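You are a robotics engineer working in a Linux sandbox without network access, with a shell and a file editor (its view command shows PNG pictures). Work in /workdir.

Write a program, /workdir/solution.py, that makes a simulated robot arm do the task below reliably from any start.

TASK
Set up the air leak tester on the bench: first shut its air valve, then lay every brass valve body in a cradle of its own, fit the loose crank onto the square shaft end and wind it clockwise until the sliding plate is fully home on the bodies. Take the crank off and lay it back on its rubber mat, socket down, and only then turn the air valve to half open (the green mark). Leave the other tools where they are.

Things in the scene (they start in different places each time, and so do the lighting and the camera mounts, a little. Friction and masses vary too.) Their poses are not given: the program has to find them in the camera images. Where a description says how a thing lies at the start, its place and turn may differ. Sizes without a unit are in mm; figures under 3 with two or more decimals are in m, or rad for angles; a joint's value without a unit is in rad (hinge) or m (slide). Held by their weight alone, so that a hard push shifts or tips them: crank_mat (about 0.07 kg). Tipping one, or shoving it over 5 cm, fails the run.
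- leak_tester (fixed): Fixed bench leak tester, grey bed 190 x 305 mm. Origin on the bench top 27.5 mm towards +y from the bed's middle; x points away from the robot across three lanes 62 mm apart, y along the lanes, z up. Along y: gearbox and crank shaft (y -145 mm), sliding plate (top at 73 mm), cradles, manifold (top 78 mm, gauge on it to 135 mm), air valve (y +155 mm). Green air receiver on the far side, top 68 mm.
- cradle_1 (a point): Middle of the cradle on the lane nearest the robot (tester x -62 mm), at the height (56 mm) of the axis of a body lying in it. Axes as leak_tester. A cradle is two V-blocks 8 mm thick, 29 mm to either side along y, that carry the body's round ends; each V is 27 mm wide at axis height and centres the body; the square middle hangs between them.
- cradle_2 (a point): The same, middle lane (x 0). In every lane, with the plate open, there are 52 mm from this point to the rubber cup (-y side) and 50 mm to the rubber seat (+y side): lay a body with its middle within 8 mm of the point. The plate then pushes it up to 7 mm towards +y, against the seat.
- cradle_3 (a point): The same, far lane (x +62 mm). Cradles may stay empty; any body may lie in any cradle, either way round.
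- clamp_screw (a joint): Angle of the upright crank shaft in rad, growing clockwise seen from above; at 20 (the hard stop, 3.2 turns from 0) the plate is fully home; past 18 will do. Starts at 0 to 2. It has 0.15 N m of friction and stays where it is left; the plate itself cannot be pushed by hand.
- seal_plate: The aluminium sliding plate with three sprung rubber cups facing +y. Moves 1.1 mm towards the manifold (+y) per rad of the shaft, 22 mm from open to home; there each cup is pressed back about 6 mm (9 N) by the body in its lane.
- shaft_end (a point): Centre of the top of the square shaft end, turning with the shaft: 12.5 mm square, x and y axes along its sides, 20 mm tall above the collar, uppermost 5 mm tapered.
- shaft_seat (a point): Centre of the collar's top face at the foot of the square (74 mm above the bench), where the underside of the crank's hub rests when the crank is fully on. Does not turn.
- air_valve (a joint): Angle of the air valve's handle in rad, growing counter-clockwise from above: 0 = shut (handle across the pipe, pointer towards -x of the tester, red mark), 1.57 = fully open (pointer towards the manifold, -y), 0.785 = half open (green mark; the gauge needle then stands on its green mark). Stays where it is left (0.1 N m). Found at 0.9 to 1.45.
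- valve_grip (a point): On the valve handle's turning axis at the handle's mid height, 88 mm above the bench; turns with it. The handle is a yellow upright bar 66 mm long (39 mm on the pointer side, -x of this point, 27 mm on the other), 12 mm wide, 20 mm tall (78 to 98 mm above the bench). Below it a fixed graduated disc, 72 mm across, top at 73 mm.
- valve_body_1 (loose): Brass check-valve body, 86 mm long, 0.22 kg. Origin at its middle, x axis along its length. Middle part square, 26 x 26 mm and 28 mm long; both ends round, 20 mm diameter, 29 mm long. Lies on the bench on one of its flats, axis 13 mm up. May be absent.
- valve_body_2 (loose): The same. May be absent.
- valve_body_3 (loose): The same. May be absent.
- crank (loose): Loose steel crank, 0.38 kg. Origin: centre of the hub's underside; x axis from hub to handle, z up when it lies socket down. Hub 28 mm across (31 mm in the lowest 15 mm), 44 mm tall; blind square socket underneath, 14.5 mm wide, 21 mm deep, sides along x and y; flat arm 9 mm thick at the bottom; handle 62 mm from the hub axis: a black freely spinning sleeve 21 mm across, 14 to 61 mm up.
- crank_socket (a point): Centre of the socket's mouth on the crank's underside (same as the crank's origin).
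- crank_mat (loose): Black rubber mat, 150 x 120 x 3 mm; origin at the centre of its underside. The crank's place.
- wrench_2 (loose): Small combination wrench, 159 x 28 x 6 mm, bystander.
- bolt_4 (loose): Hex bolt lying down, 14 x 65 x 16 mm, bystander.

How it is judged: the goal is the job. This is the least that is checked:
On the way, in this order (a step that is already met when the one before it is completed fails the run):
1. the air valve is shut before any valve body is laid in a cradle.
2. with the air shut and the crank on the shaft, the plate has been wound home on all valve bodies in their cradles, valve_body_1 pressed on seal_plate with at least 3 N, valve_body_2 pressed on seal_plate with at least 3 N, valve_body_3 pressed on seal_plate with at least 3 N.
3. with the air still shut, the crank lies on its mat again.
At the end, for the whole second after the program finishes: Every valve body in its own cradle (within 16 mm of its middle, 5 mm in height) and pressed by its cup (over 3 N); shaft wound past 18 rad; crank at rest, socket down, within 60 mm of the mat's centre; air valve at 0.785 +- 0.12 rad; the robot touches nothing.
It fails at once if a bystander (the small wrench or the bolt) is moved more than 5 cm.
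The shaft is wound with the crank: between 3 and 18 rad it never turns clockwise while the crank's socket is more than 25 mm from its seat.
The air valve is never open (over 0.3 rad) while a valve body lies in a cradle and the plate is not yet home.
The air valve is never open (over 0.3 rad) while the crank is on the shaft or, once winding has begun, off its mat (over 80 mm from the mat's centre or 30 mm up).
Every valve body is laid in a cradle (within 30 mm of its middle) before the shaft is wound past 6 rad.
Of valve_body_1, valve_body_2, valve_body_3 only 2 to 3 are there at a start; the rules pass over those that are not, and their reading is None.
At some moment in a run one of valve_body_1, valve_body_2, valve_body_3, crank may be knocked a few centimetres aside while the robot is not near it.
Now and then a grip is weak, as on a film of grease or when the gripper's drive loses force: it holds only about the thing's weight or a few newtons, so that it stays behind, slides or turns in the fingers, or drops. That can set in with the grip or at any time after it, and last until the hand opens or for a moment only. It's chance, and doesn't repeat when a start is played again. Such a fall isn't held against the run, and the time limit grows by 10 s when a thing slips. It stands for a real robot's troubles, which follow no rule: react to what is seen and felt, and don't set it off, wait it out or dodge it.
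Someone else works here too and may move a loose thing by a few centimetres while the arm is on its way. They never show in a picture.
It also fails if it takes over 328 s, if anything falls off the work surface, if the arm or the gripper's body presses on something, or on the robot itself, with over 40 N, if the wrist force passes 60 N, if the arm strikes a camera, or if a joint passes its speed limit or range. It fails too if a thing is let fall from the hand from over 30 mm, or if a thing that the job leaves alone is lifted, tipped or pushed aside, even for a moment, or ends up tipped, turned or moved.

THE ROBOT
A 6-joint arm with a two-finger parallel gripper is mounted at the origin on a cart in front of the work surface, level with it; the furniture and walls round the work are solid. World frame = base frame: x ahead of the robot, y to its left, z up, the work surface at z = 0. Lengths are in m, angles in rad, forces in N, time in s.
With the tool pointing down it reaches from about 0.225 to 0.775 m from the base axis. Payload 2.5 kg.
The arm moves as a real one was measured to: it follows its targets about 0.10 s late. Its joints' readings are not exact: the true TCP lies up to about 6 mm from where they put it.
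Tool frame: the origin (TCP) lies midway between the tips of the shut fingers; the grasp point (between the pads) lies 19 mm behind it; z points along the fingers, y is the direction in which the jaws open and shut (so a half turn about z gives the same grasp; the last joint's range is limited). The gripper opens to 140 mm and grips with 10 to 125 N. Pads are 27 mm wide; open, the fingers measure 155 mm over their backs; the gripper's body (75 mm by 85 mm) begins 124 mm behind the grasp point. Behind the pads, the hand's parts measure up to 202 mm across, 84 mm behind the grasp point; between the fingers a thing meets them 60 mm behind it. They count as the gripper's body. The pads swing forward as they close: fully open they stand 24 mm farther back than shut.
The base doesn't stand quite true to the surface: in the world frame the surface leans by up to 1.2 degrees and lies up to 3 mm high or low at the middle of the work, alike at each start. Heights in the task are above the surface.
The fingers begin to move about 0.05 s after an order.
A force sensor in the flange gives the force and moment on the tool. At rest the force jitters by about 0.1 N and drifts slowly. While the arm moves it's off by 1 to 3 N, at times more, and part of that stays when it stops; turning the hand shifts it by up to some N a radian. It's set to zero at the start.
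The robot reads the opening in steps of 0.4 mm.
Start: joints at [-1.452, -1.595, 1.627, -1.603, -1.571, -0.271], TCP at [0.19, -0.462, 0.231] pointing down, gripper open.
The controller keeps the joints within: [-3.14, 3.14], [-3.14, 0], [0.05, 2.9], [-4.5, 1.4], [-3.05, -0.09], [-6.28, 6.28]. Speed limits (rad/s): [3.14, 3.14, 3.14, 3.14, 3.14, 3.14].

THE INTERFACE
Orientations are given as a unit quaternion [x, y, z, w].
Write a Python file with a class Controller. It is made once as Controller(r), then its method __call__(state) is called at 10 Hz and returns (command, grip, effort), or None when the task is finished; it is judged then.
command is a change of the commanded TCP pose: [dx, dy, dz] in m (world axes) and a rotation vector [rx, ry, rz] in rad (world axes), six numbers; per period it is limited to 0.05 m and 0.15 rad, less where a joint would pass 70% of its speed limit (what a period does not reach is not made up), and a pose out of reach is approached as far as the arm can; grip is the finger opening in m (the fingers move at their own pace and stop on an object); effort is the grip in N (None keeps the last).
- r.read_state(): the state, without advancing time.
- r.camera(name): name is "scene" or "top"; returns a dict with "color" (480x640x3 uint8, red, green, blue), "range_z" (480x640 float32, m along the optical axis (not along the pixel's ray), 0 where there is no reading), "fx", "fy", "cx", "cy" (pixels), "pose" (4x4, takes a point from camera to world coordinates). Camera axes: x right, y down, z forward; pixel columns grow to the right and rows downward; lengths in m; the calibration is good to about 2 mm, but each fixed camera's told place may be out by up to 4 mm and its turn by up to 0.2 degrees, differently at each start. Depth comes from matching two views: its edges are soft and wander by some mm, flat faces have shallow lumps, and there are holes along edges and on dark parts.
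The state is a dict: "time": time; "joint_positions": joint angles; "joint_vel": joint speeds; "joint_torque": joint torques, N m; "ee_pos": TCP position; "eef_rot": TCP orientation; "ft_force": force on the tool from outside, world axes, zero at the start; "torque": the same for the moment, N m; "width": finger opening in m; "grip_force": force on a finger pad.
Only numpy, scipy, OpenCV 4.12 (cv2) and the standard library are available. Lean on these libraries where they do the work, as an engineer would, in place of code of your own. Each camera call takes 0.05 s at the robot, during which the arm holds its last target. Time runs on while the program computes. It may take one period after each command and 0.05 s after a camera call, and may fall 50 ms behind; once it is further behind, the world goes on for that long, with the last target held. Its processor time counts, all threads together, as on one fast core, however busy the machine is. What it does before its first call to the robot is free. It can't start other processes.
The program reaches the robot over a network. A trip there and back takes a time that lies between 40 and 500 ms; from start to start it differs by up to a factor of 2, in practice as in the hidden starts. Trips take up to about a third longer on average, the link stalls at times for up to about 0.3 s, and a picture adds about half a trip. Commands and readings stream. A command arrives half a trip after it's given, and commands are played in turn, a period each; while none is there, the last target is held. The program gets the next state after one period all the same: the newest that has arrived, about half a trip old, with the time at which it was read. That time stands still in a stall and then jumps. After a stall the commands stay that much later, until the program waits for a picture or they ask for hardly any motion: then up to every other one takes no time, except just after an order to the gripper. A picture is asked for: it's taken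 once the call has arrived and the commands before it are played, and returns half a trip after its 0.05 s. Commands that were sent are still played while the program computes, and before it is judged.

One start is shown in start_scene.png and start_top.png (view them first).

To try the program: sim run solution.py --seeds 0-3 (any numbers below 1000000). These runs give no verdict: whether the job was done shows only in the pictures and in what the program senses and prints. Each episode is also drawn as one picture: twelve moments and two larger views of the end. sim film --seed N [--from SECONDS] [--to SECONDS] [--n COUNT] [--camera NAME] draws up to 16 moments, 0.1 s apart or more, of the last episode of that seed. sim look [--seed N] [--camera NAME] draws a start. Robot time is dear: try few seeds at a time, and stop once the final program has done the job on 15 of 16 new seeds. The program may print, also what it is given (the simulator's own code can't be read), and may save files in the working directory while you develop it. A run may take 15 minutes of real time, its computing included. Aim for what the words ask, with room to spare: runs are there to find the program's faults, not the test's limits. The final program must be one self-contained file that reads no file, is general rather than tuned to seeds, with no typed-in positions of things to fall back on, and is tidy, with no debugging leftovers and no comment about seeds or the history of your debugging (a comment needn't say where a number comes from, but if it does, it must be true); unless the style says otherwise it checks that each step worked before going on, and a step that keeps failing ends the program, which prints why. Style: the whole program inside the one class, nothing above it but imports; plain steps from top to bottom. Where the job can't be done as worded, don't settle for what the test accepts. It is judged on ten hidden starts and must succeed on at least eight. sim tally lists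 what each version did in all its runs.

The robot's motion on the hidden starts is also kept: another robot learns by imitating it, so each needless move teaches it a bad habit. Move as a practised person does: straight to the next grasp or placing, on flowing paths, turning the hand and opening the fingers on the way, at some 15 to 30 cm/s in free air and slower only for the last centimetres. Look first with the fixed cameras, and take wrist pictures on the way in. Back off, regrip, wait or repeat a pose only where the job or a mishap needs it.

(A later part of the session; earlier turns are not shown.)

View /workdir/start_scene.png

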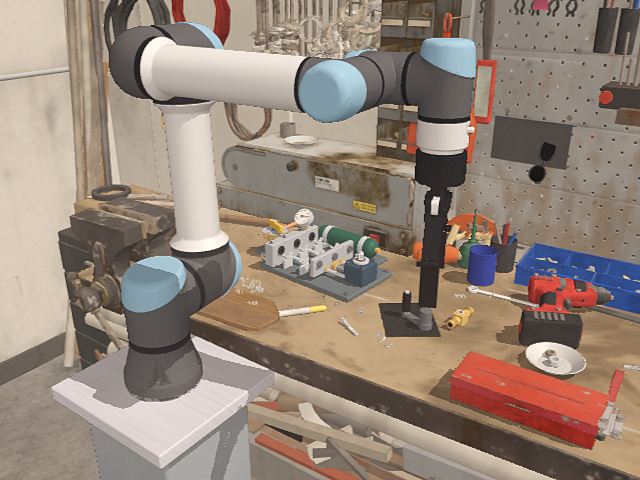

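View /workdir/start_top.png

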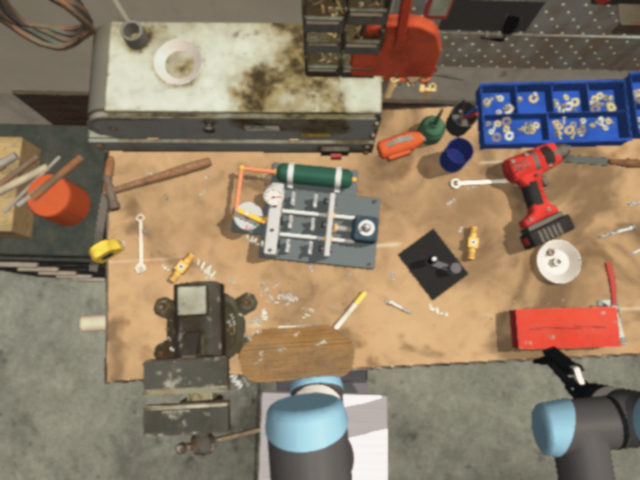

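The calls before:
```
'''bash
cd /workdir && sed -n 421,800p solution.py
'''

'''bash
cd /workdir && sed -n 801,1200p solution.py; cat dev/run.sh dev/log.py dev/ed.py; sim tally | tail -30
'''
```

```text
        yield from self.release(0.044)
        yield from self.check_cradles(shot)

    def push_home(self):
        """Ease the socket over the shaft's round tip, centre it there, and twist it down onto the square."""
        top, yaw = self.SHAFT_TOP + self.CRANK_GRIP, self.target[3]
        yield from self.move([[*self.target[:2], top + 0.0025, yaw, 0]], speed=0.1)
        yield from self.lower(top - 0.0025)
        if self.target[2] > top - 0.001:
            top = self.target[2]
            yield from self.feel_for_shaft()
            yield from self.lower(top - 0.0025)
            if self.target[2] > top - 0.001:
                raise self.Mishap("the socket does not find the shaft")
        for turn in (0, 0.78, 0.39, -0.39):
            yield from self.move([[*self.target[:2], top - 0.002, yaw + turn, 0]], speed=0.15)
            yield from self.centre_on_tip()
            if (yield from self.twist_down(top - 0.0075)):
                break
        else:
            raise self.Mishap("the socket does not go onto the square")
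        start, seat = self.target[2], self.SEAT_Z + self.CRANK_GRIP + 0.002
        for share in np.r_[self.ease(5), 1, 1]:
            yield from self.send([*self.give_way(), start + share * (seat - start), *self.target[3:]])

    def centre_on_tip(self):
        """Slide until the shaft's tip lies in a corner of the socket, then back by the known play."""
        axes = self.unit(self.target[3] + np.array([0, np.pi / 2]))
        touching = 0
        for _ in range(45):
            spot, push = axes @ self.pose()[:2], axes @ self.load()[:2]
            touching = touching + 1 if (push < -1.2).all() else 0
            if touching == 2:
                break
            yield from self.send([*((spot + np.where(push < -1.2, 0.0003, 0.0013)) @ axes), *self.target[2:]])
        else:
            raise self.Mishap("the shaft's tip cannot be felt in the socket")
        for _ in range(2):
            yield from self.send([*((spot + push / self.HAND_STIFFNESS - self.TIP_PLAY) @ axes), *self.target[2:]])

    def twist_down(self, z):
        """Go down to a height, twisting to and fro while the square's corners catch. Return whether it worked."""
        twists = list(self.target[3] + np.r_[-0.05:-0.35:-0.05, -0.35:0.36:0.05, 0.35, 0.35, 0.35])
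        for _ in range(90):
            pose, caught = self.pose(), self.load()[2] > 4
            if pose[2] < z or not twists:
                return pose[2] < z
            yield from self.send([*self.target[:2], pose[2] - (0.0006 if caught else 0.0016),
                                  twists.pop(0) if caught else self.target[3], 0])
        return False

    def feel_for_shaft(self):
        """Slide the hub in a widening spiral, pressing lightly, until the shaft's tip enters the socket."""
        rest = self.pose()
        centre, z = self.target[:2].copy(), rest[2] - 0.0008
        for _ in range(4):
            yield from self.send([*centre, z, *self.target[3:]])
        for way in np.arange(0.001, 0.075, 0.0011):
            angle = np.sqrt(2 * way / 0.00056)
            yield from self.send([*(centre + 0.00056 * angle * self.unit(angle)), z, *self.target[3:]])
            if self.pose()[2] < rest[2] - 0.0005:
                break
        spot = self.pose()[:2]
        for _ in range(4):
            yield from self.send([*spot, z, *self.target[3:]])

    def wind(self):
        """Wind by the handle, letting the circle settle on the shaft, until the hard stop is felt."""
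        self.open_on_the_way(0.044)
        yield from self.reach_crank(self.THROW)
        yield from self.settle()
        yield from self.close(18)
        centre, radius = self.crank[:2].copy(), self.THROW
        start, yaw = self.crank[3], self.target[3]

        # The crank's heading tells the shaft's angle but for quarter turns: expect the stop at the first that may be it.
        most = self.shaft_angle + 1.0
        self.shaft_angle = most - (most - self.yaw + start) % (np.pi / 2)
        first = total = self.SHAFT_HOME - self.shaft_angle + self.PLAY
        swivel = self.wrap(start - total - yaw, np.pi)
        wound = felt = pace = 0.0
        stopped = False
        while not stopped and felt < first + 3.7 and 0.015 < self.state["width"] < 0.028:
            offset, push = self.pose()[:2] - centre, self.load()[:2]
            felt += self.wrap(start - np.arctan2(offset[1], offset[0]) - felt)
            outward = self.unit(start - felt)
            give = np.clip(push @ outward / self.ARM_STIFFNESS, -0.003, 0.003) * (felt < total - 0.1)
            centre += 0.25 * give * outward
            radius += 0.08 * give
            stopped = push @ self.unit(start - felt + np.pi / 2) > (8 if felt > total - 0.1 else 20)
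            if felt > total + 0.3 and not stopped:
                total += np.pi / 2
            pace = min(pace + 0.05, 0.24, max(np.sqrt(0.06 * max(total + 0.08 - wound, 0)), 0.025))
            wound += pace * (wound < total or wound < felt + 0.12)
            yield from self.send([*(centre + radius * self.unit(start - wound)), self.target[2],
                                  yaw + swivel * np.clip(wound / max(first - 1, 1), 0, 1), 0])
        self.shaft_angle += felt
        self.plate_home = stopped and felt > total - 0.3
        if stopped:
            felt -= self.PLAY
            yield from self.move([[*(centre + radius * self.unit(start - felt)), *self.target[2:]]], speed=0.08)
        self.crank[:] = *centre, self.SEAT_Z, start - felt
        if not self.plate_home:
            self.crank = None
            raise self.Mishap("the winding ended short of the stop")
        yield from self.release(0.05)

    def lay_crank(self):
        yield from self.carry_crank(np.array([*self.mat, 0.03]), np.arange(0, 2 * np.pi, 0.05), droop=0.012, yaw_range=5.5)
        self.crank[2], self.effort = 0.003, 15
        place = self.crank_grasp(self.crank) + 0.001 * self.UP
        yield from self.move([place + 0.01 * self.UP, place], speed=0.08)
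        yield from self.release(0.05)

    # ---------------------------------------------------------------- mishaps

    def free_hand(self):
        """After a mishap, set down what is still in the fingers and find what has been lost."""
        thing = self.held
        if thing is not None and self.state["width"] > 0.012:
            spot = self.mat if thing is self.crank else self.free_spot()
            resting = 0.024 if thing is self.crank else 0.008
            self.hang += 0.02
            try:
                yield from self.travel([*spot, resting + 0.035, self.target[3], 0])
                self.effort = 12
                yield from self.lower(resting, lead=0.006)
            except self.Mishap as why:
                print(why)
        spot = self.pose()[:2]
        if self.state["width"] < 0.05:
            yield from self.release(max(self.state["width"] + 0.014, 0.036))
        self.held = None
        yield from self.move([[*self.target[:2], max(self.target[2], 0.095, min(self.target[2] + 0.07, 0.165)), *self.target[3:]]])
        if thing is None:
            return
        if thing is self.crank:
            if not (self.crank_on_shaft() and self.handle_in_place(self.look("scene"), self.crank, droop=0.007)):
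                self.crank = None
        else:
            thing[:3] = *spot, 0.013
            if not self.update_body(self.look("scene"), thing, 0.1):
                yield from self.search_body(thing)

    def free_spot(self):
        """The nearest clear piece of bench, on the side of the tester that the scene camera sees."""
        room = ndimage.distance_transform_edt(self.obstacles(self.held) < 0.011) * self.MAP_CELL
        x, y = np.moveaxis(self.cells, -1, 0)
        cost = np.linalg.norm(self.cells - self.target[:2], axis=2) + 10 * np.maximum(0.07 - room, 0)
        cost[(x < 0.35) | (np.hypot(x, y) > 0.7) | (y > self.origin[1]) | (np.linalg.norm(self.cells - self.mat, axis=2) < 0.13)] = np.inf
        return self.cells.reshape(-1, 2)[cost.argmin()]

    # ---------------------------------------------------------------- moving and feeling

    def pose(self):
        """The hand pose as the arm reads it."""
        p = self.frame[:3, :3].T @ (self.state["ee_pos"] - self.frame[:3, 3])
        x = self.frame[:3, :3].T @ Rotation.from_quat(self.state["eef_rot"]).apply([1, 0, 0])
        yaw = self.target[3] + self.wrap(np.arctan2(x[1], x[0]) - self.target[3])
        return np.array([*(p[:2] / self.ARM_SCALE), p[2], yaw, -np.arcsin(x[2])])

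    def load(self):
        """Force on the finger tips since the last settle. The moment gives the steadier side force."""
        moment = self.state["torque"] / self.SENSOR_LEVER
        return np.array([-moment[1], moment[0], self.state["ft_force"][2]]) - self.zero

    def give_way(self):
        """The next x and y for a hand that yields to side forces."""
        push = self.load()[:2]
        if np.linalg.norm(push) < 0.7:
            return self.target[:2]
        return self.target[:2] + 0.5 * (self.pose()[:2] + push / self.HAND_STIFFNESS - self.target[:2])

    def send(self, target):
        """Command a hand pose, or as much of the way to it as the arm takes in one period."""
        step = np.array(target, float) - self.target
        self.target = self.target + step / max(1, np.linalg.norm(step[:3]) / 0.035, np.linalg.norm(step[3:]) / 0.125)
        position = self.frame[:3, :3] @ (self.target[:3] * [self.ARM_SCALE, self.ARM_SCALE, 1]) + self.frame[:3, 3]
        turn = Rotation.from_matrix(self.frame[:3, :3]) * Rotation.from_euler("xyz", [np.pi, self.target[4], self.target[3]])
        command = np.r_[position - self.sent[0], (turn * self.sent[1].inv()).as_rotvec()]
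        self.sent = position, turn
        yield command, self.grip, self.effort

    def settle(self):
        """Wait for the arm to arrive, and take the present load as zero."""
        for _ in range(15):
            yield from self.send(self.target)
            if np.linalg.norm((self.pose() - self.target)[:3]) < 0.0006:
                break
        self.zero = self.zero + self.load()

    def close(self, effort):
        opening = self.grip
        self.grip, self.effort = 0.0, effort
        for _ in range(20):
            before = self.state
            yield from self.send(self.target)
            width = self.state["width"]
            if self.state["time"] > before["time"] and width < opening - 0.003 and abs(width - before["width"]) < 0.001:
                break

    def release(self, opening):
        self.grip, self.held = opening, None
        for _ in range(2):
            yield from self.send(self.target)

    def open_on_the_way(self, opening):
        self.next_grip = opening

    def lower(self, z, lead=0.0016):
        """Go down to a height or until something is touched, never pressing on by more than the lead."""
        yield from self.settle()
        for _ in range(150):
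            height = self.pose()[2]
            if self.load()[2] > 6:
                yield from self.send([*self.target[:2], height, *self.target[3:]])
                return
            if height < z + 0.0005:
                return
            yield from self.send([*self.target[:2], max(height - lead, z), *self.target[3:]])

    def move(self, points, speed=0.28):
        """Flow through the points with rounded corners, slowing for the last centimetres."""
        scale = np.array([1, 1, 1, 0.24, 0.35])
        corners = np.array([self.target, *points], float) * scale
        way = np.r_[0, np.cumsum(np.linalg.norm(np.diff(corners, axis=0), axis=1))]
        if way[-1] < 1e-5:
            return
        even = np.linspace(0, way[-1], 200)
        path = np.stack([np.interp(even, way, column) for column in corners.T], 1)
        path = np.pad(path, ((199, 199), (0, 0)), "reflect", reflect_type="odd")
        path = ndimage.gaussian_filter1d(path, min(0.016 / even[1], 25), axis=0)[199:-199]
        lengths = np.linalg.norm(np.diff(path, axis=0), axis=1)
        gone = np.cumsum(lengths) - lengths / 2
        left = lengths.sum() - gone
        pace = np.min([np.full(199, speed), np.sqrt(1.4 * gone), np.sqrt(left), 0.045 + 3 * left], 0)
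        clock = np.r_[0, np.cumsum(lengths / pace)]
        ticks = np.linspace(0, clock[-1], int(np.ceil(clock[-1] / self.PERIOD)) + 1)[1:]

        start, force = self.target, self.state["ft_force"]
        for target in np.stack([np.interp(ticks, clock, column) for column in path.T], 1) / scale:
            if self.next_grip is not None and np.linalg.norm((target - start)[:2]) > min(0.015, np.linalg.norm((points[-1] - start)[:2]) / 2):
                self.grip, self.next_grip = self.next_grip, None
            yield from self.send(target)
            if self.held is not None and self.state["width"] < 0.012:
                raise self.Mishap("the thing in the fingers was lost")
            if np.linalg.norm(self.state["ft_force"]) > max(np.linalg.norm(force) + 15, 30):
                yield from self.send(self.pose() + 0.003 * self.UP)
                raise self.Mishap("the hand ran into something")

    def travel(self, goal):
        """Go to a pose on the lowest arch that clears everything on the way."""
        goal = np.array(goal, float)
        if np.linalg.norm((goal - self.target)[:2]) < 0.008 and abs(goal[3] - self.target[3]) < 0.15:
            yield from self.move([goal + 0.5 * max(self.target[2] - goal[2], 0) * self.UP, goal])
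            return
        share = np.linspace(0, 1, 25)
        line = self.target + share[:, None] * (goal - self.target)
        line[:, 2] = np.maximum(line[:, 2], self.clear_height(line[:, :2]))
        arch = spatial.ConvexHull(np.r_[np.c_[share, line[:, 2]], [[0, -1], [1, -1]]]).vertices
        yield from self.move([*line[np.sort(arch[arch < 25])], goal])

    def hover(self, grasp, height):
        return np.array([*grasp[:2], max(grasp[2] + height, self.clear_height(grasp[None, :2])[0]), *grasp[3:]])

    def nearest_yaw(self, heading):
        """The nearer of the two hand yaws along a heading, unless turning to it uses up the wrist's range."""
        turn = self.wrap(heading - self.target[3], np.pi)
        yaw = self.target[3] + turn
        return yaw - np.pi * np.sign(yaw) * (abs(yaw - self.YAW_MIDDLE) > 4.2 and abs(turn) > 0.3)

    # ---------------------------------------------------------------- room to move and to see

    def map_obstacles(self, shot):
        """Keep a height map of all that stays where it is."""
        self.ground = self.height_map(shot)
        # Small steel parts hardly show in the depth picture, but they do by their colour.
        light = self.sample(shot, self.cells, 0.006).max(2)
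        steel = (self.sample(shot, self.cells, 0.006, "yellow") < -0.08) & (light > 0.65 * np.median(light))
        self.ground[steel] = np.maximum(self.ground[steel], self.LITTER)
        x, y = self.in_tester(self.cells)
        bed = ((abs(x) < 0.097) & (abs(y + 0.0275) < 0.155)) | ((abs(x) < 0.04) & (abs(y - 0.16) < 0.04))
        self.ground[bed] = np.maximum(self.ground[bed], 0.02)
        self.ground[np.linalg.norm(self.cells - self.target[:2], axis=2) < 0.11] = 0.1
        self.ground[np.linalg.norm(self.cells - self.crank[:2] - 0.03 * self.unit(self.crank[3]), axis=2) < 0.058] = 0.003
        for body in self.bodies:
            self.ground[(self.axis_distance(self.cells, body) < 0.024) & (self.ground < 0.04) & ~bed] = 0
        self.pipe = self.near_pipe(self.cells)
        self.ground[self.near_pipe(self.cells, 0.017) & (self.ground < 0.06) & ~bed] = 0

    def near_pipe(self, xy, radius=0.008):
        (x0, y0), (x1, _), (_, y1) = self.PIPE
        x, y = self.in_tester(xy)
        return np.minimum(np.hypot(x - np.clip(x, x0, x1), y - y0), np.hypot(x - x1, y - np.clip(y, y1, y0))) < radius

    def obstacles(self, but=None, pipe=True):
        heights = np.where(self.pipe & pipe, 0.054, self.ground)
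        for body in self.bodies:
            if body is not but:
                near = self.window(body[:2], 0.06)
                heights[near] = np.maximum(heights[near], (body[2] + 0.013) * (self.axis_distance(self.cells[near], body) < 0.013))
        if self.crank is not None and self.crank is not but:
            near = self.window(self.crank[:2], 0.08)
            for radius, size, top in ((0, 0.017, 0.044), (self.THROW, 0.013, 0.065)):
                inside = np.linalg.norm(self.cells[near] - self.crank[:2] - radius * self.unit(self.crank[3]), axis=2) < size
                heights[near] = np.maximum(heights[near], (self.crank[2] + top) * inside)
        return heights

    def clear_height(self, spots):
        """The height of the finger tips at which the hand and its load pass safely over each spot."""
        around = self.grid(np.zeros(2), 0, 0.105, 0.105, 0.005).reshape(-1, 2)
        distance = np.linalg.norm(around, axis=1)
        reach = 0.08 if self.held is not None and self.held is self.crank else max(0.05, (self.next_grip or self.grip) / 2 + 0.015)
        underside = np.where(distance < reach, 0 if self.held is None else -self.hang, 0.035 + 1.2 * (distance - reach))
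        near = distance < 0.105
        return (self.at(self.obstacles(self.held), spots[:, None] + around[near]) - underside[near]).max(1) + 0.022

    def intrusion(self, heights, xy, yaw, tip, opening):
        """How far the surroundings reach up into the hand at a grasp; negative if it is clear."""
        x, y = np.meshgrid(np.linspace(-0.048, 0.048, 25), np.linspace(-0.104, 0.104, 53), indexing="ij")
        back, knuckle = opening / 2 + 0.0095, 0.067 + 0.27 * opening
        underside = np.where(np.hypot(x, y) < 0.047, 0.125, 1.0)
        links = (abs(x) < 0.021) & (abs(y) < knuckle)
        underside[links] = 0.04 + 0.06 * np.maximum(abs(y[links]) - back, 0) / (knuckle - back)
        underside[(abs(x) < 0.017) & (abs(y) < back) & (abs(y) > 0.011)] = 0
        underside[links & (abs(y) < 0.011)] = 0.06
        spots = xy + x[..., None] * self.unit(yaw) + y[..., None] * self.unit(yaw + np.pi / 2)
        return (self.at(heights, spots) - tip - underside).max()

    def in_scene_view(self, point):
        """Whether nothing tall stands between a body at this point and the scene camera."""
        sight = (self.eye["scene"] - point) / np.linalg.norm(self.eye["scene"] - point)
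        side = np.array([-sight[1], sight[0], 0])
        rays = point + np.arange(0.04, 0.5, 0.005)[:, None, None] * sight + np.array([-0.035, 0, 0.035])[:, None] * side
        return bool((self.at(np.where(self.pipe, 0.054, self.ground), rays[..., :2]) < rays[..., 2]).all()) and point[2] < 0.02

    def viewpoint(self, spot, radius, height=0.02, yaw=None):
        """The handiest hand pose at which the arm does not hide a level circle from the top camera."""
        xy = self.grid(spot, 0, 0.16 + 1.6 * radius, 0.16 + 1.6 * radius, 0.006 + radius / 6).reshape(-1, 2)
        reach = np.linalg.norm(xy, axis=1)
        xy = xy[(reach > 0.33) & (reach < 0.72) & (xy[:, 0] > 0.25) & (xy[:, 0] < 0.68) & (abs(xy[:, 1]) < 0.58)]
        z = np.maximum(self.clear_height(xy), 0.09)
        pan = np.arctan2(xy[:, 1], xy[:, 0]) - np.arcsin(0.133 / np.linalg.norm(xy, axis=1))
        out, left = self.unit(pan), self.unit(pan + np.pi / 2)
        span = np.c_[(xy * out).sum(1) - 0.1, z + 0.344 - 0.1625]
        length = np.linalg.norm(span, axis=1)
        lift = np.arctan2(span[:, 1], span[:, 0]) + np.arccos(np.minimum((length ** 2 + 0.027) / (0.85 * length), 1))
        tip = np.c_[xy, z]
        wrist = tip + [0, 0, 0.344]
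        bend, aside = wrist - np.c_[0.1 * out, 0 * z], np.c_[left, 0 * z]
        elbow = np.c_[0.425 * np.cos(lift)[:, None] * out + 0.133 * left, 0.1625 + 0.425 * np.sin(lift)]
        limbs = [(tip, tip + [0, 0, 0.16], 0.062), (tip + [0, 0, 0.16], wrist + [0, 0, 0.04], 0.042),
                 (wrist, 1.25 * bend - 0.25 * wrist, 0.04), (bend, bend - 0.15 * aside, 0.04),
                 (bend - 0.125 * aside, elbow - 0.125 * aside, 0.042), (elbow - 0.115 * aside, elbow + 0.02 * aside, 0.06)]
        eye, hidden = self.eye["top"], np.zeros(len(xy))
        for a, b, thickness in limbs:
            balls = a + np.linspace(0, 1, 8)[:, None, None] * (b - a)
            zoom = (eye[2] - height) / (eye[2] - balls[..., 2])
            gap = np.linalg.norm(eye[:2] + (balls[..., :2] - eye[:2]) * zoom[..., None] - spot, axis=2) - thickness * zoom
            hidden = np.maximum(hidden, radius - gap.min(0))
        cost = 30 * hidden + np.linalg.norm(tip - self.target[:3], axis=1) + 4 * np.linalg.norm(tip - [*spot, height], axis=1)
        return np.array([*tip[cost.argmin()], self.target[3] if yaw is None else yaw, 0])

    # ---------------------------------------------------------------- seeing

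    def look(self, name):
        """Take a picture, with its points in the bench frame. A camera's first picture levels it."""
        shot = dict(self.r.camera(name), name=name)
        shot["color"] = shot["color"].astype(np.float32)
        red, green, blue = cv2.split(shot["color"])
        tint = np.dstack([(green - blue) / (green + 20), (red - green) / (red + 20)])
        if name not in self.to_bench:
            points = self.cloud(shot)[::2, ::2]
            bench = (abs(points[..., 0] - 0.48) < 0.2) & (abs(points[..., 1]) < 0.5) & (abs(points[..., 2]) < 0.02)
            points = points[bench]
            rows, keep = np.c_[points[:, :2], np.ones(len(points))], np.ones(len(points), bool)
            for band in (0.012, 0.008, 0.007, 0.006, 0.006):
                plane = np.linalg.lstsq(rows[keep], points[keep, 2], rcond=None)[0]
                keep = abs(rows @ plane - points[:, 2]) < band
            self.to_bench[name] = np.linalg.inv(self.plane_frame(plane))
```

```text
            self.wood[name] = np.median(tint[::2, ::2][bench][keep], axis=0)
        shot["pose"] = self.to_bench[name] @ shot["pose"]
        shot["points"] = self.cloud(shot)
        shot["yellow"], redder = cv2.split(tint - self.wood[name])
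        shot["brass"] = (shot["yellow"] > 0.085) & (shot["yellow"] < 0.27) & (redder < 0.11)
        self.eye[name] = shot["pose"][:3, 3]
        return shot

    def find_tester(self, shot):
        """Match the tester's heights, then fix it by the rims of the shaft's bearing and the valve's disc."""
        heights = np.minimum(self.height_map(shot), 0.1)
        blocks = [(-95, 95, -180, 125, 14), (-33, 33, -178, -112, 66), (-90, 90, 73, 107, 78), (-85, 85, -58, -45, 73),
                  (105, 155, -95, 95, 60), (-32, 32, 123, 187, 75)]
        best = (-1,)
        for yaw in np.radians(np.arange(-30, 31, 3)):
            x, y = np.moveaxis(self.grid(np.zeros(2), -yaw, 0.15, 0.21, self.MAP_CELL) * 1000, -1, 0)
            model = np.max([top * ((x > x0) & (x < x1) & (y > y0) & (y < y1)) for x0, x1, y0, y1, top in blocks], 0)
            _, score, _, (j, i) = cv2.minMaxLoc(cv2.matchTemplate(heights, model.astype(np.float32), cv2.TM_CCOEFF_NORMED))
            if score > best[0]:
                best = score, yaw, self.cells[i + 50, j + 70]
        _, self.yaw, self.origin = best
        self.shaft = self.fit_rim(shot, self.on_tester(0, -0.145), 0.072, 0.021, channel=0)
        self.valve = self.fit_rim(shot, self.on_tester(0, 0.155), 0.073, 0.036, channel=2)
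        if abs(np.linalg.norm(self.valve - self.shaft) - 0.3) > 0.005:
            raise self.Mishap("the tester cannot be made out")
        self.yaw = np.arctan2(*(self.valve - self.shaft)[::-1]) - np.pi / 2
        self.origin = self.valve - 0.155 * self.unit(self.yaw + np.pi / 2)
        self.shaft = self.on_tester(0, -0.145)

    def fit_rim(self, shot, centre, z, radius, channel):
        """The centre of a bright disc of about this radius at this height."""
        rays = self.unit(np.linspace(0, 2 * np.pi, 72, endpoint=False))
        for reach in (0.008, 0.004, 0.004):
            radii = np.linspace(radius - reach, radius + reach, 41)
            light = self.sample(shot, centre + rays[:, None] * radii[:, None], z)[..., channel]
            edge = radii[ndimage.gaussian_filter1d(light, 3, axis=1, order=1).argmin(1)]
            centre = centre + optimize.least_squares(lambda q: (q[2] + rays @ q[:2] - edge) * 1000, [0, 0, radius],
                                                     loss="cauchy", f_scale=0.5).x[:2]
        return centre

    def align_scene_camera(self, shot):
        """Shift the scene camera so that it sees the shaft's bright bearing ring where the top camera does."""
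        light = self.sample(shot, self.grid(self.shaft, 0, 0.05, 0.05, 0.0005), 0.071)[..., 0]
        around = self.grid(np.zeros(2), 0, 0.027, 0.027, 0.0005)
        sight = self.unit(np.arctan2(*(self.shaft - self.eye["scene"][:2])[::-1]))
        distance = np.linalg.norm(around, axis=2)
        ring = ((distance > 0.012) & (distance < 0.0215)).astype(np.float32)
        shown = (distance < 0.027) & ((around @ sight < 0) | (abs(around @ [-sight[1], sight[0]]) > 0.01))
        j, i = cv2.minMaxLoc(cv2.matchTemplate(light, ring, cv2.TM_CCOEFF_NORMED, mask=shown.astype(np.float32)))[3]
        self.to_bench["scene"][:2, 3] -= (np.array([i, j]) - 46) * 0.0005

    def find_valve_angle(self, shot):
        angles = np.arange(-0.4, 2.0, 0.01)
        along = self.unit(self.yaw + np.pi + angles)[:, None] * np.r_[-0.024:-0.008:0.002, 0.008:0.034:0.002][:, None]
        across = self.unit(self.yaw + np.pi / 2 + angles)[:, None]
        yellow = sum(self.sample(shot, self.valve + along + side * across, 0.094, "yellow").mean(1)
                     for side in (-0.005, -0.002, 0.002, 0.005))
        return angles[yellow.argmax()]

    def find_shaft_angle(self, shot):
        """The shaft's angle at the start, roughly, from the gap between the plate's back and the manifold's face."""
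        edges = []
        for middle, far in ((-0.058, 0.075), (0.074, 0.025)):
            along = middle + np.arange(-0.007, 0.007, 0.0001)
            xy = self.on_tester(np.arange(-0.07, far, 0.001)[:, None, None], along[:, None])
            slope = ndimage.gaussian_filter1d(self.sample(shot, xy, 0.073 if middle < 0 else 0.078).mean((0, 2)), 10, order=1)
            edges.append(np.average(along, weights=np.maximum(slope - 0.5 * slope.max(), 0)))
        return np.clip((self.PLATE_GAP - edges[1] + edges[0]) / self.PLATE_PITCH, 0, 2)

    def find_mat(self, shot):
        """The middle of the dark rectangle that lies flat on the bench."""
        xy = self.cells[20:200, 10:250]
        light = self.sample(shot, xy, 0.003).max(2)
        low = self.sample(shot, xy, 0.003, "points")[..., 2] < 0.015
        dark = np.where(low, np.clip(2.5 - 3 * light / np.median(light[low]), 0, 1), 0.4).astype(np.float32)
        best = 0.6, None
        for heading in np.radians(np.arange(0, 180, 10)):
            x, y = np.moveaxis(abs(self.grid(np.zeros(2), -heading, 0.111, 0.111, self.MAP_CELL)), -1, 0)
            beyond = np.maximum(x - 0.075, y - 0.06)
            inside, rim = beyond < 0, (beyond > 0) & (beyond < 0.015)
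            _, score, _, (j, i) = cv2.minMaxLoc(cv2.filter2D(dark, -1, inside / inside.sum() - rim / rim.sum()))
            if score > best[0]:
                best = score, xy[i, j].copy()
        return best[1]

    def standing_crank(self, x, y):
        """Heights of the crank on its socket, and where to compare them; x runs from the hub to the handle."""
        hub, handle = np.hypot(x, y), np.hypot(x - self.THROW, y)
        heights = np.max([0.044 * (hub < 0.015), 0.058 * (handle < 0.012), 0.009 * (abs(y) < 0.01) * (abs(x - 0.031) < 0.031)], 0)
        return heights, (hub < 0.027) | (handle < 0.024)

    def lying_crank(self, x, y):
        """The same for the crank on its side; x runs from the socket to the hub's top."""
        heights = np.max([0.03 * (abs(x - 0.022) < 0.022) * (abs(y) < 0.0135), 0.024 * (abs(x - 0.0045) < 0.005) * (abs(y - 0.036) < 0.036),
                          0.022 * (abs(x - 0.035) < 0.028) * (abs(y - self.THROW) < 0.009)], 0)
        return heights, ndimage.binary_dilation(heights > 0, iterations=4)

    def match_heights(self, shot, near, base, reach, shape, side=1):
        """The score, place and heading at which a shape best explains the heights above a base."""
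        i, j = self.cell_of(near)
        n = int(reach / self.MAP_CELL) + 34
        heights = np.clip(np.pad(self.height_map(shot), n)[i:i + 2 * n + 1, j:j + 2 * n + 1] - np.float32(base), 0, 0.1)

        def match(heading):
            x, y = np.moveaxis(self.grid(np.zeros(2), -heading, 0.102, 0.102, self.MAP_CELL), -1, 0)
            model, mask = (layer.astype(np.float32) for layer in shape(x, side * y))
            model = cv2.GaussianBlur(model, (0, 0), 1)
            misfit, _, (b, a), _ = cv2.minMaxLoc(cv2.matchTemplate(heights, model, cv2.TM_SQDIFF, mask=mask))
            return 1 - misfit / (model ** 2).sum(), self.MAP_CORNER + self.MAP_CELL * (np.array([i + a, j + b]) - n + 34), heading

        rough = max(np.radians(np.arange(0, 360, 12)), key=lambda heading: match(heading)[0])
        return max(map(match, rough + np.radians([-6, -3, 0, 3, 6])), key=lambda found: found[0])

    def find_crank(self, shot, near, base, reach=0.09):
        """The crank standing at a height: matched by its heights, then fixed by the handle's cap and the hub's top."""
        score, hub, heading = self.match_heights(shot, near, base, reach, self.standing_crank)
        if score < 0.72:
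            return None
        xy = self.grid(hub + self.THROW * self.unit(heading), 0, 0.02, 0.02, 0.0005)
        light = self.sample(shot, xy, base + 0.064)[..., 2]
        spot = cv2.GaussianBlur(light, (0, 0), 5) - cv2.GaussianBlur(light, (0, 0), 10)
        cap = xy.reshape(-1, 2)[np.where(np.linalg.norm(xy - xy[40, 40], axis=2) < 0.01, spot, -np.inf).argmax()]
        headings = np.arctan2(*(cap - hub)[::-1]) + np.arange(-0.12, 0.12, 0.005)
        hubs = cap - self.THROW * self.unit(headings)
        rays = self.unit(np.linspace(0, 2 * np.pi, 36, endpoint=False))
        core, rim, beyond = [self.sample(shot, hubs[:, None] + radius * rays, base + 0.044) for radius in (0.008, 0.012, 0.016)]
        edge, uneven = np.linalg.norm(beyond - rim, axis=2), np.linalg.norm(rim - np.median(core, axis=(0, 1)), axis=2)
        k = (np.sqrt(edge + 2) - np.sqrt(uneven + 2)).mean(1).argmax()
        return np.array([*hubs[k], base, headings[k]])

    def handle_offset(self, shot, crank):
        """How far the scene camera sees the handle's bright cap and black sleeve aside and above their place."""
        handle = crank[:2] + self.THROW * self.unit(crank[3])
        side = self.unit(np.arctan2(*(handle - self.eye["scene"][:2])[::-1]) + np.pi / 2)
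        across, up = np.meshgrid(np.arange(-30, 31) * 0.001, np.arange(10, 91) * 0.001)
        light = self.sample(shot, handle + across[..., None] * side, crank[2] + up).mean(2)
        cap, neck = ndimage.uniform_filter(light, (4, 8)), ndimage.uniform_filter(light, (4, 14))
        sleeve = ndimage.uniform_filter(light, (20, 17))
        score = np.log((cap[30:] + 10) / (neck[22:-8] + sleeve[10:-20] + 20))
        i, j = np.unravel_index(score.argmax(), score.shape)
        return across[0, j], up[30 + i, 0] - 0.064, score.max()

    def handle_in_place(self, shot, crank, droop=0.0045):
        aside, above, contrast = self.handle_offset(shot, crank)
        return abs(aside) < 0.006 and -droop < above < 0.0045 and contrast > 0

    def find_bodies(self, shot, near, radius):
        """All valve bodies within a radius: bar-shaped patches of brass that a body's outline fits."""
        points = shot["points"][shot["brass"]]
        points = points[(np.linalg.norm(points[:, :2] - near, axis=1) < radius + 0.05) & (points[:, 2] > 0.004) & (points[:, 2] < 0.12)]
        on_valve = (np.linalg.norm(points[:, :2] - self.valve, axis=1) < 0.042) & (points[:, 2] > 0.05)
        points = points[(abs(points[:, 0] - 0.5) < 0.27) & (abs(points[:, 1]) < 0.6) & ~on_valve]
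        if len(points) < 60:
            return []
        corner = points[:, :2].min(0) - 0.06
        cells = np.rint((points[:, :2] - corner) / 0.004).astype(int)
        brass = np.zeros(cells.max(0) + 16, np.float32)
        brass[tuple(cells.T)] = 1
        headings, scores = np.arange(16) * np.pi / 16, []
        for heading in headings:
            x, y = np.moveaxis(abs(self.grid(np.zeros(2), -heading, 0.056, 0.056, 0.004)), -1, 0)
            inside, rim = (x < 0.043) & (y < 0.011), (x < 0.054) & (y < 0.028) & ((x > 0.047) | (y > 0.018))
            scores.append(cv2.filter2D(brass, -1, inside / inside.sum() - 1.2 * rim / rim.sum()))
        score, heading = np.max(scores, 0), headings[np.argmax(scores, 0)]
        spots = corner + 0.004 * np.moveaxis(np.indices(score.shape), 0, -1)
        fits = []
        while score.max() > 0.4:
            peak = np.unravel_index(score.argmax(), score.shape)
            guess = np.array([*spots[peak], 0, heading[peak], 0])
            guess[2] = max(np.median(points[self.axis_distance(points[:, :2], guess) < 0.012, 2]) - 0.007, 0.013)
            score[self.axis_distance(spots, guess) < 0.018] = 0
            body, quality = self.fit_body(shot, guess, least_shown=0.6 if shot["name"] == "top" else 0.85)
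            if body is not None and quality > 0.7 and np.linalg.norm(body[:2] - near) < radius:
                fits.append((quality, body))
        bodies = []
        for _, body in sorted(fits, key=lambda fit: -fit[0]):
            if not any(self.overlap(body, other) for other in bodies):
                bodies.append(body)
        return bodies

    def fit_body(self, shot, guess, held=False, least_shown=0.3):
        """Fit a body's outline and depth to the brass in a picture. Return its pose, or None, and the fit's quality."""
        eye = shot["pose"][:3, 3]
        u, v = np.rint(self.project(shot, guess[:3])).astype(int)
        crop = np.s_[max(v - 30, 0):v + 31, max(u - 30, 0):u + 31]
        brass, points = ndimage.binary_fill_holes(shot["brass"][crop]), shot["points"][crop]
        rows, columns = np.mgrid[:480, :640][(slice(None), *crop)]
        rays = np.dstack([(columns - shot["cx"]) / shot["fx"], (rows - shot["cy"]) / shot["fy"], np.ones(rows.shape)]) @ shot["pose"][:3, :3].T
        rays /= np.linalg.norm(rays, axis=2, keepdims=True)

        def distance(p, pose):
            q = abs((p - pose[:3]) @ Rotation.from_euler("yz", pose[[4, 3]]).as_matrix())
            rod = np.maximum(np.hypot(q[..., 1], q[..., 2]) - 0.01, q[..., 0] - 0.043)
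            return np.minimum(rod, np.maximum(np.maximum(q[..., 1], q[..., 2]) - 0.013, q[..., 0] - 0.014))

        def outline(directions, pose):
            """Each ray's nearest approach to the body, and its length there."""
            lengths = (directions @ (pose[:3] - eye))[..., None] + np.linspace(-span, span, 13)
            gaps = distance(eye + directions[..., None, :] * lengths[..., None], pose)
            return gaps.min(-1), np.take_along_axis(lengths, gaps.argmin(-1)[..., None], -1)[..., 0]

        span = 0.018 if shot["name"] == "top" else 0.042
        gap, length = outline(rays, guess)
        nearer = length - np.linalg.norm(points - eye, axis=2)
        hidden = ~brass & ndimage.binary_dilation((nearer > 0.018) | held & (shot["color"][crop].max(2) < 75))
        hidden |= ~brass & (np.linalg.norm(np.cross(rays, guess[:3] + [0, 0, 0.013] - eye), axis=2) < 0.009)
        brass &= ~(nearer < -0.04)
        use = (gap < (0.02 if held else 0.012)) & ~hidden & ~(brass & (nearer > 0.035))
        solid = points[use & ndimage.binary_erosion(brass) & np.isfinite(nearer)][::2]
        if len(solid) < 10 or np.median(shot["yellow"][crop][use & brass]) < 0.115:
            return None, 0

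        along = self.unit(guess[3])
        freedom = np.array([[*along, 0, 0, 0], [0, 0, 1, 0, 0], [0, 0, 0, 0, 25], [-along[1], along[0], 0, 0, 0], [0, 0, 0, 25, 0]]) / 1000
        on_bench = guess[2] < 0.02
        freedom = freedom[:3] if held else freedom[[0, 3, 4]] if on_bench else freedom
        guess = np.array([*guess[:2], 0.013, guess[3], 0]) if on_bench else guess

        def misfit(q):
            pose = guess + q @ freedom
            return np.r_[0.5 - 0.5 * np.tanh(outline(rays[use], pose)[0] / 0.003) - brass[use],
                         np.tanh(distance(solid, pose) / 0.01) * (0.2 if held else 0.6)]

        pose = guess + optimize.least_squares(misfit, np.zeros(len(freedom)), x_scale=3, ftol=1e-3, max_nfev=15).x @ freedom
        gap = outline(rays, pose)[0]
        inside, rim = gap < -0.001, (gap > 0.003) & (gap < 0.008)
        shown = (inside & ~hidden).sum()
        filled, spilt = brass[inside].sum() / max(shown, 1), brass[rim].mean()
        return pose if shown > least_shown * inside.sum() and filled > 0.78 and spilt < 0.45 else None, filled - spilt

    def height_map(self, shot):
        points = shot["points"].reshape(-1, 3)
        points = points[(abs(points[:, 0] - 0.5) < 0.36) & (abs(points[:, 1]) < 0.69) & (points[:, 2] < 0.35)]
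        heights = np.zeros(self.MAP_SIZE, np.float32)
        np.maximum.at(heights, self.cell_of(points[:, :2]), points[:, 2])
        return cv2.medianBlur(heights, 3)

    # ---------------------------------------------------------------- geometry

    def on_tester(self, x, y):
        return self.origin + x * self.unit(self.yaw) + y * self.unit(self.yaw + np.pi / 2)

    def in_tester(self, xy):
        return (xy - self.origin) @ self.unit(self.yaw), (xy - self.origin) @ self.unit(self.yaw + np.pi / 2)

    def axis_distance(self, xy, body):
        """Distance on the bench from a body's axis."""
        off = xy - body[:2]
        return np.hypot(np.maximum(abs(off @ self.unit(body[3])) - 0.033, 0), off @ self.unit(body[3] + np.pi / 2))

    def overlap(self, body, other):
        axis = body[:2] + np.linspace(-0.033, 0.033, 7)[:, None] * self.unit(body[3])
        return self.axis_distance(axis, other).min() < 0.016 and abs(body[2] - other[2]) < 0.015

    def cell_of(self, xy):
        index = np.clip(np.rint((xy - self.MAP_CORNER) / self.MAP_CELL).astype(int), 0, np.subtract(self.MAP_SIZE, 1))
        return index[..., 0], index[..., 1]

    def at(self, heights, xy):
        return heights[self.cell_of(xy)]

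    def window(self, xy, radius):
        (i0, j0), (i1, j1) = self.cell_of(xy - radius), self.cell_of(xy + radius)
        return np.s_[i0:i1 + 1, j0:j1 + 1]

    def grid(self, centre, angle, half_x, half_y, step):
        x, y = np.mgrid[-half_x:half_x + step / 2:step, -half_y:half_y + step / 2:step]
        return centre + x[..., None] * self.unit(angle) + y[..., None] * self.unit(angle + np.pi / 2)

    def sample(self, shot, xy, z, layer="color"):
        """A layer of a picture, read where a grid of points appears in it."""
        pixels = self.project(shot, np.dstack([xy, np.broadcast_to(z, xy.shape[:2])])).astype(np.float32)
        return cv2.remap(shot[layer], pixels, None, cv2.INTER_NEAREST if layer == "points" else cv2.INTER_CUBIC)

    @staticmethod
    def project(shot, points):
        q = (points - shot["pose"][:3, 3]) @ shot["pose"][:3, :3]
        return q[..., :2] / q[..., 2:] * [shot["fx"], shot["fy"]] + [shot["cx"], shot["cy"]]

    @staticmethod
    def cloud(shot):
        v, u = np.ogrid[:480, :640]
        z = np.where(shot["range_z"] > 0, shot["range_z"], np.nan)
        points = np.dstack([(u - shot["cx"]) / shot["fx"] * z, (v - shot["cy"]) / shot["fy"] * z, z])
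        return cv2.transform(points.astype(np.float32), shot["pose"][:3])

    @staticmethod
    def plane_frame(plane):
        """The frame that lies in the nearly level plane z = a x + b y + c."""
        frame = np.eye(4)
        frame[:3, :3] = Rotation.from_rotvec([plane[1], -plane[0], 0]).as_matrix()
        frame[2, 3] = plane[2]
        return frame

    @staticmethod
    def ease(periods):
        return (1 - np.cos(np.linspace(0, np.pi, periods + 1)[1:])) / 2

    @staticmethod
    def unit(angle):
        return np.stack([np.cos(angle), np.sin(angle)], -1)

    @staticmethod
    def wrap(angle, period=2 * np.pi):
        return (angle + period / 2) % period - period / 2
#!/bin/bash
# usage: run.sh seeds files...
seeds=$1; shift; cat "$@" > /workdir/dev/_exp.py
sim run /workdir/dev/_exp.py --seeds $seeds > /workdir/out.txt
awk '/^seed/{s=$2+0} /FILE/{print "mv",$2,"/workdir/data/r"s".pkl"}' /workdir/out.txt | sh; grep -v FILE /workdir/out.txt
python3 /workdir/dev/mv.py

Base=Controller
class Controller(Base):
    def __init__(s,r):
        super().__init__(r); s.L=[]; s.pics=[]; s.notes={}; s.tag=''
        import os,time
        s.f='/workdir/data/t%d_%d.pkl'%(os.getpid(),time.time()); print('FILE',s.f); s.fh=open(s.f,'wb')
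    def dump(s,k,x):
        import pickle
        pickle.dump((k,x),s.fh); s.fh.flush()
    def __call__(s,st):
        try: out=super().__call__(st)
        except Exception:
            import traceback; print(traceback.format_exc()); out=None
        g=s.steps;n=[]
        while g is not None: n.append(g.gi_code.co_name); g=g.gi_yieldfrom
        s.tag='/'.join([x for x in n if x not in('job','retry','send','clamp_bodies','finish','shut_valve')][-3:])
        s.dump('L',dict(st,tag=s.tag,target=s.target.copy(),pose=s.pose(),grip=s.grip,load=s.load()))
        return out
    def look(s,name):
        x=super().look(name); s.np=getattr(s,'np',0)+1
        if s.np<26: s.dump('pics',(s.tag,name,{k:(x[k].astype(np.uint8) if k=='color' else x[k]) for k in('color','range_z','fx','fy','cx','cy','pose')},s.state,s.target.copy()))
        return x
    def handle_offset(s,sh,c):
        r=super().handle_offset(sh,c); print('  %.1f handle'%s.state['time'],[int(round(x*1000)) for x in r]); return r
    def fit_body(s,sh,g,held=False,**k):
        r,q=super().fit_body(sh,g,held,**k)
        if held or (not k and (r is None or abs(r-g)[:3].max()>.006)): print('  %.1f'%s.state['time'],'held' if held else 'cradle',None if r is None else (np.r_[np.array(s.in_tester(r[:2]))-s.in_tester(g[:2]),(r-g)[2:]]*1000).round(0),round(q,2))
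        return r,q
    def survey(s):
        super().survey(); s.dump("pics",("b","b",None,[b.copy() for b in s.bodies]+[s.crank.copy()],None))
    def update_body(s,sh,b,r):
        o=b.copy(); k=super().update_body(sh,b,r); print("  %.1f"%s.state["time"],sh["name"],"sees",k,b[:3].round(3),((b-o)[:3]*1000).round(0)); return k
    def push_home(s):
        t=s.state['time'];a=s.target.copy(); yield from super().push_home(); print('  insert %.1fs'%(s.state['time']-t),((s.target-a)*1000).round(1),'est',round(s.shaft_angle,2))
    def wind(s):
        a=s.shaft_angle;c=s.crank.copy(); yield from super().wind(); print('  wound from %.2f to %.2f'%(a,s.shaft_angle),((s.crank-c)[:2]*1000).round(1))
    def find_valve_angle(s,sh):
        r=super().find_valve_angle(sh); print('  valve %.2f'%r); return r
class Ed:
    def __enter__(s): s.s=open('/workdir/solution.py').read(); return s
    def __call__(s,a,b):
        assert s.s.count(a)==1,(s.s.count(a),a); s.s=s.s.replace(a,b)
    def between(s,a,b,new):
        assert s.s.count(a)==1,a; i=s.s.index(a); j=s.s.index(b,i+1); s.s=s.s[:i]+new+s.s[j:]
    def __exit__(s,t,*a):
        if t is None: open('/workdir/solution.py','w').write(s.s)
version 1, dev/grab.py: 4 runs, on seeds 0-3; peak wrist force 0 N, highest fall 0 mm, largest shift of a thing to be left alone 0 mm
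version 2, dev/grab.py: 16 runs, on seeds 4-19; peak wrist force 0 N, highest fall 0 mm, largest shift of a thing to be left alone 0 mm
version 3, /workdir/dev/_exp.py: 1 runs, on seeds 3; peak wrist force 41 N, highest fall 0 mm, largest shift of a thing to be left alone 0 mm
version 4, /workdir/dev/_exp.py: 6 runs, on seeds 2-7; peak wrist force 69 N, highest fall 0 mm, largest shift of a thing to be left alone 0 mm
version 5, /workdir/dev/_exp.py: 1 runs, on seeds 13; peak wrist force 71 N, highest fall 0 mm, largest shift of a thing to be left alone 0 mm
version 6, /workdir/dev/_exp.py: 1 runs, on seeds 13; peak wrist force 46 N, highest fall 0 mm, largest shift of a thing to be left alone 0 mm
version 7, /workdir/dev/_exp.py: 2 runs, on seeds 4-5; peak wrist force 30 N, highest fall 0 mm, largest shift of a thing to be left alone 0 mm
version 8, /workdir/dev/_exp.py: 4 runs, on seeds 0-3; peak wrist force 27 N, highest fall 1 mm, largest shift of a thing to be left alone 0 mm
version 9, /workdir/dev/_exp.py: 4 runs, on seeds 0-3; peak wrist force 68 N, highest fall 23 mm, largest shift of a thing to be left alone 0 mm
version 10, /workdir/dev/_exp.py: 8 runs, on seeds 0-7; peak wrist force 49 N, highest fall 1 mm, largest shift of a thing to be left alone 0 mm
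version 11, /workdir/dev/_exp.py: 4 runs, on seeds 1,3-4,7; peak wrist force 27 N, highest fall 1 mm, largest shift of a thing to be left alone 0 mm
version 12, /workdir/dev/_exp.py: 3 runs, on seeds 8-10; peak wrist force 28 N, highest fall 1 mm, largest shift of a thing to be left alone 0 mm
The program as it stands hasn't run.
```

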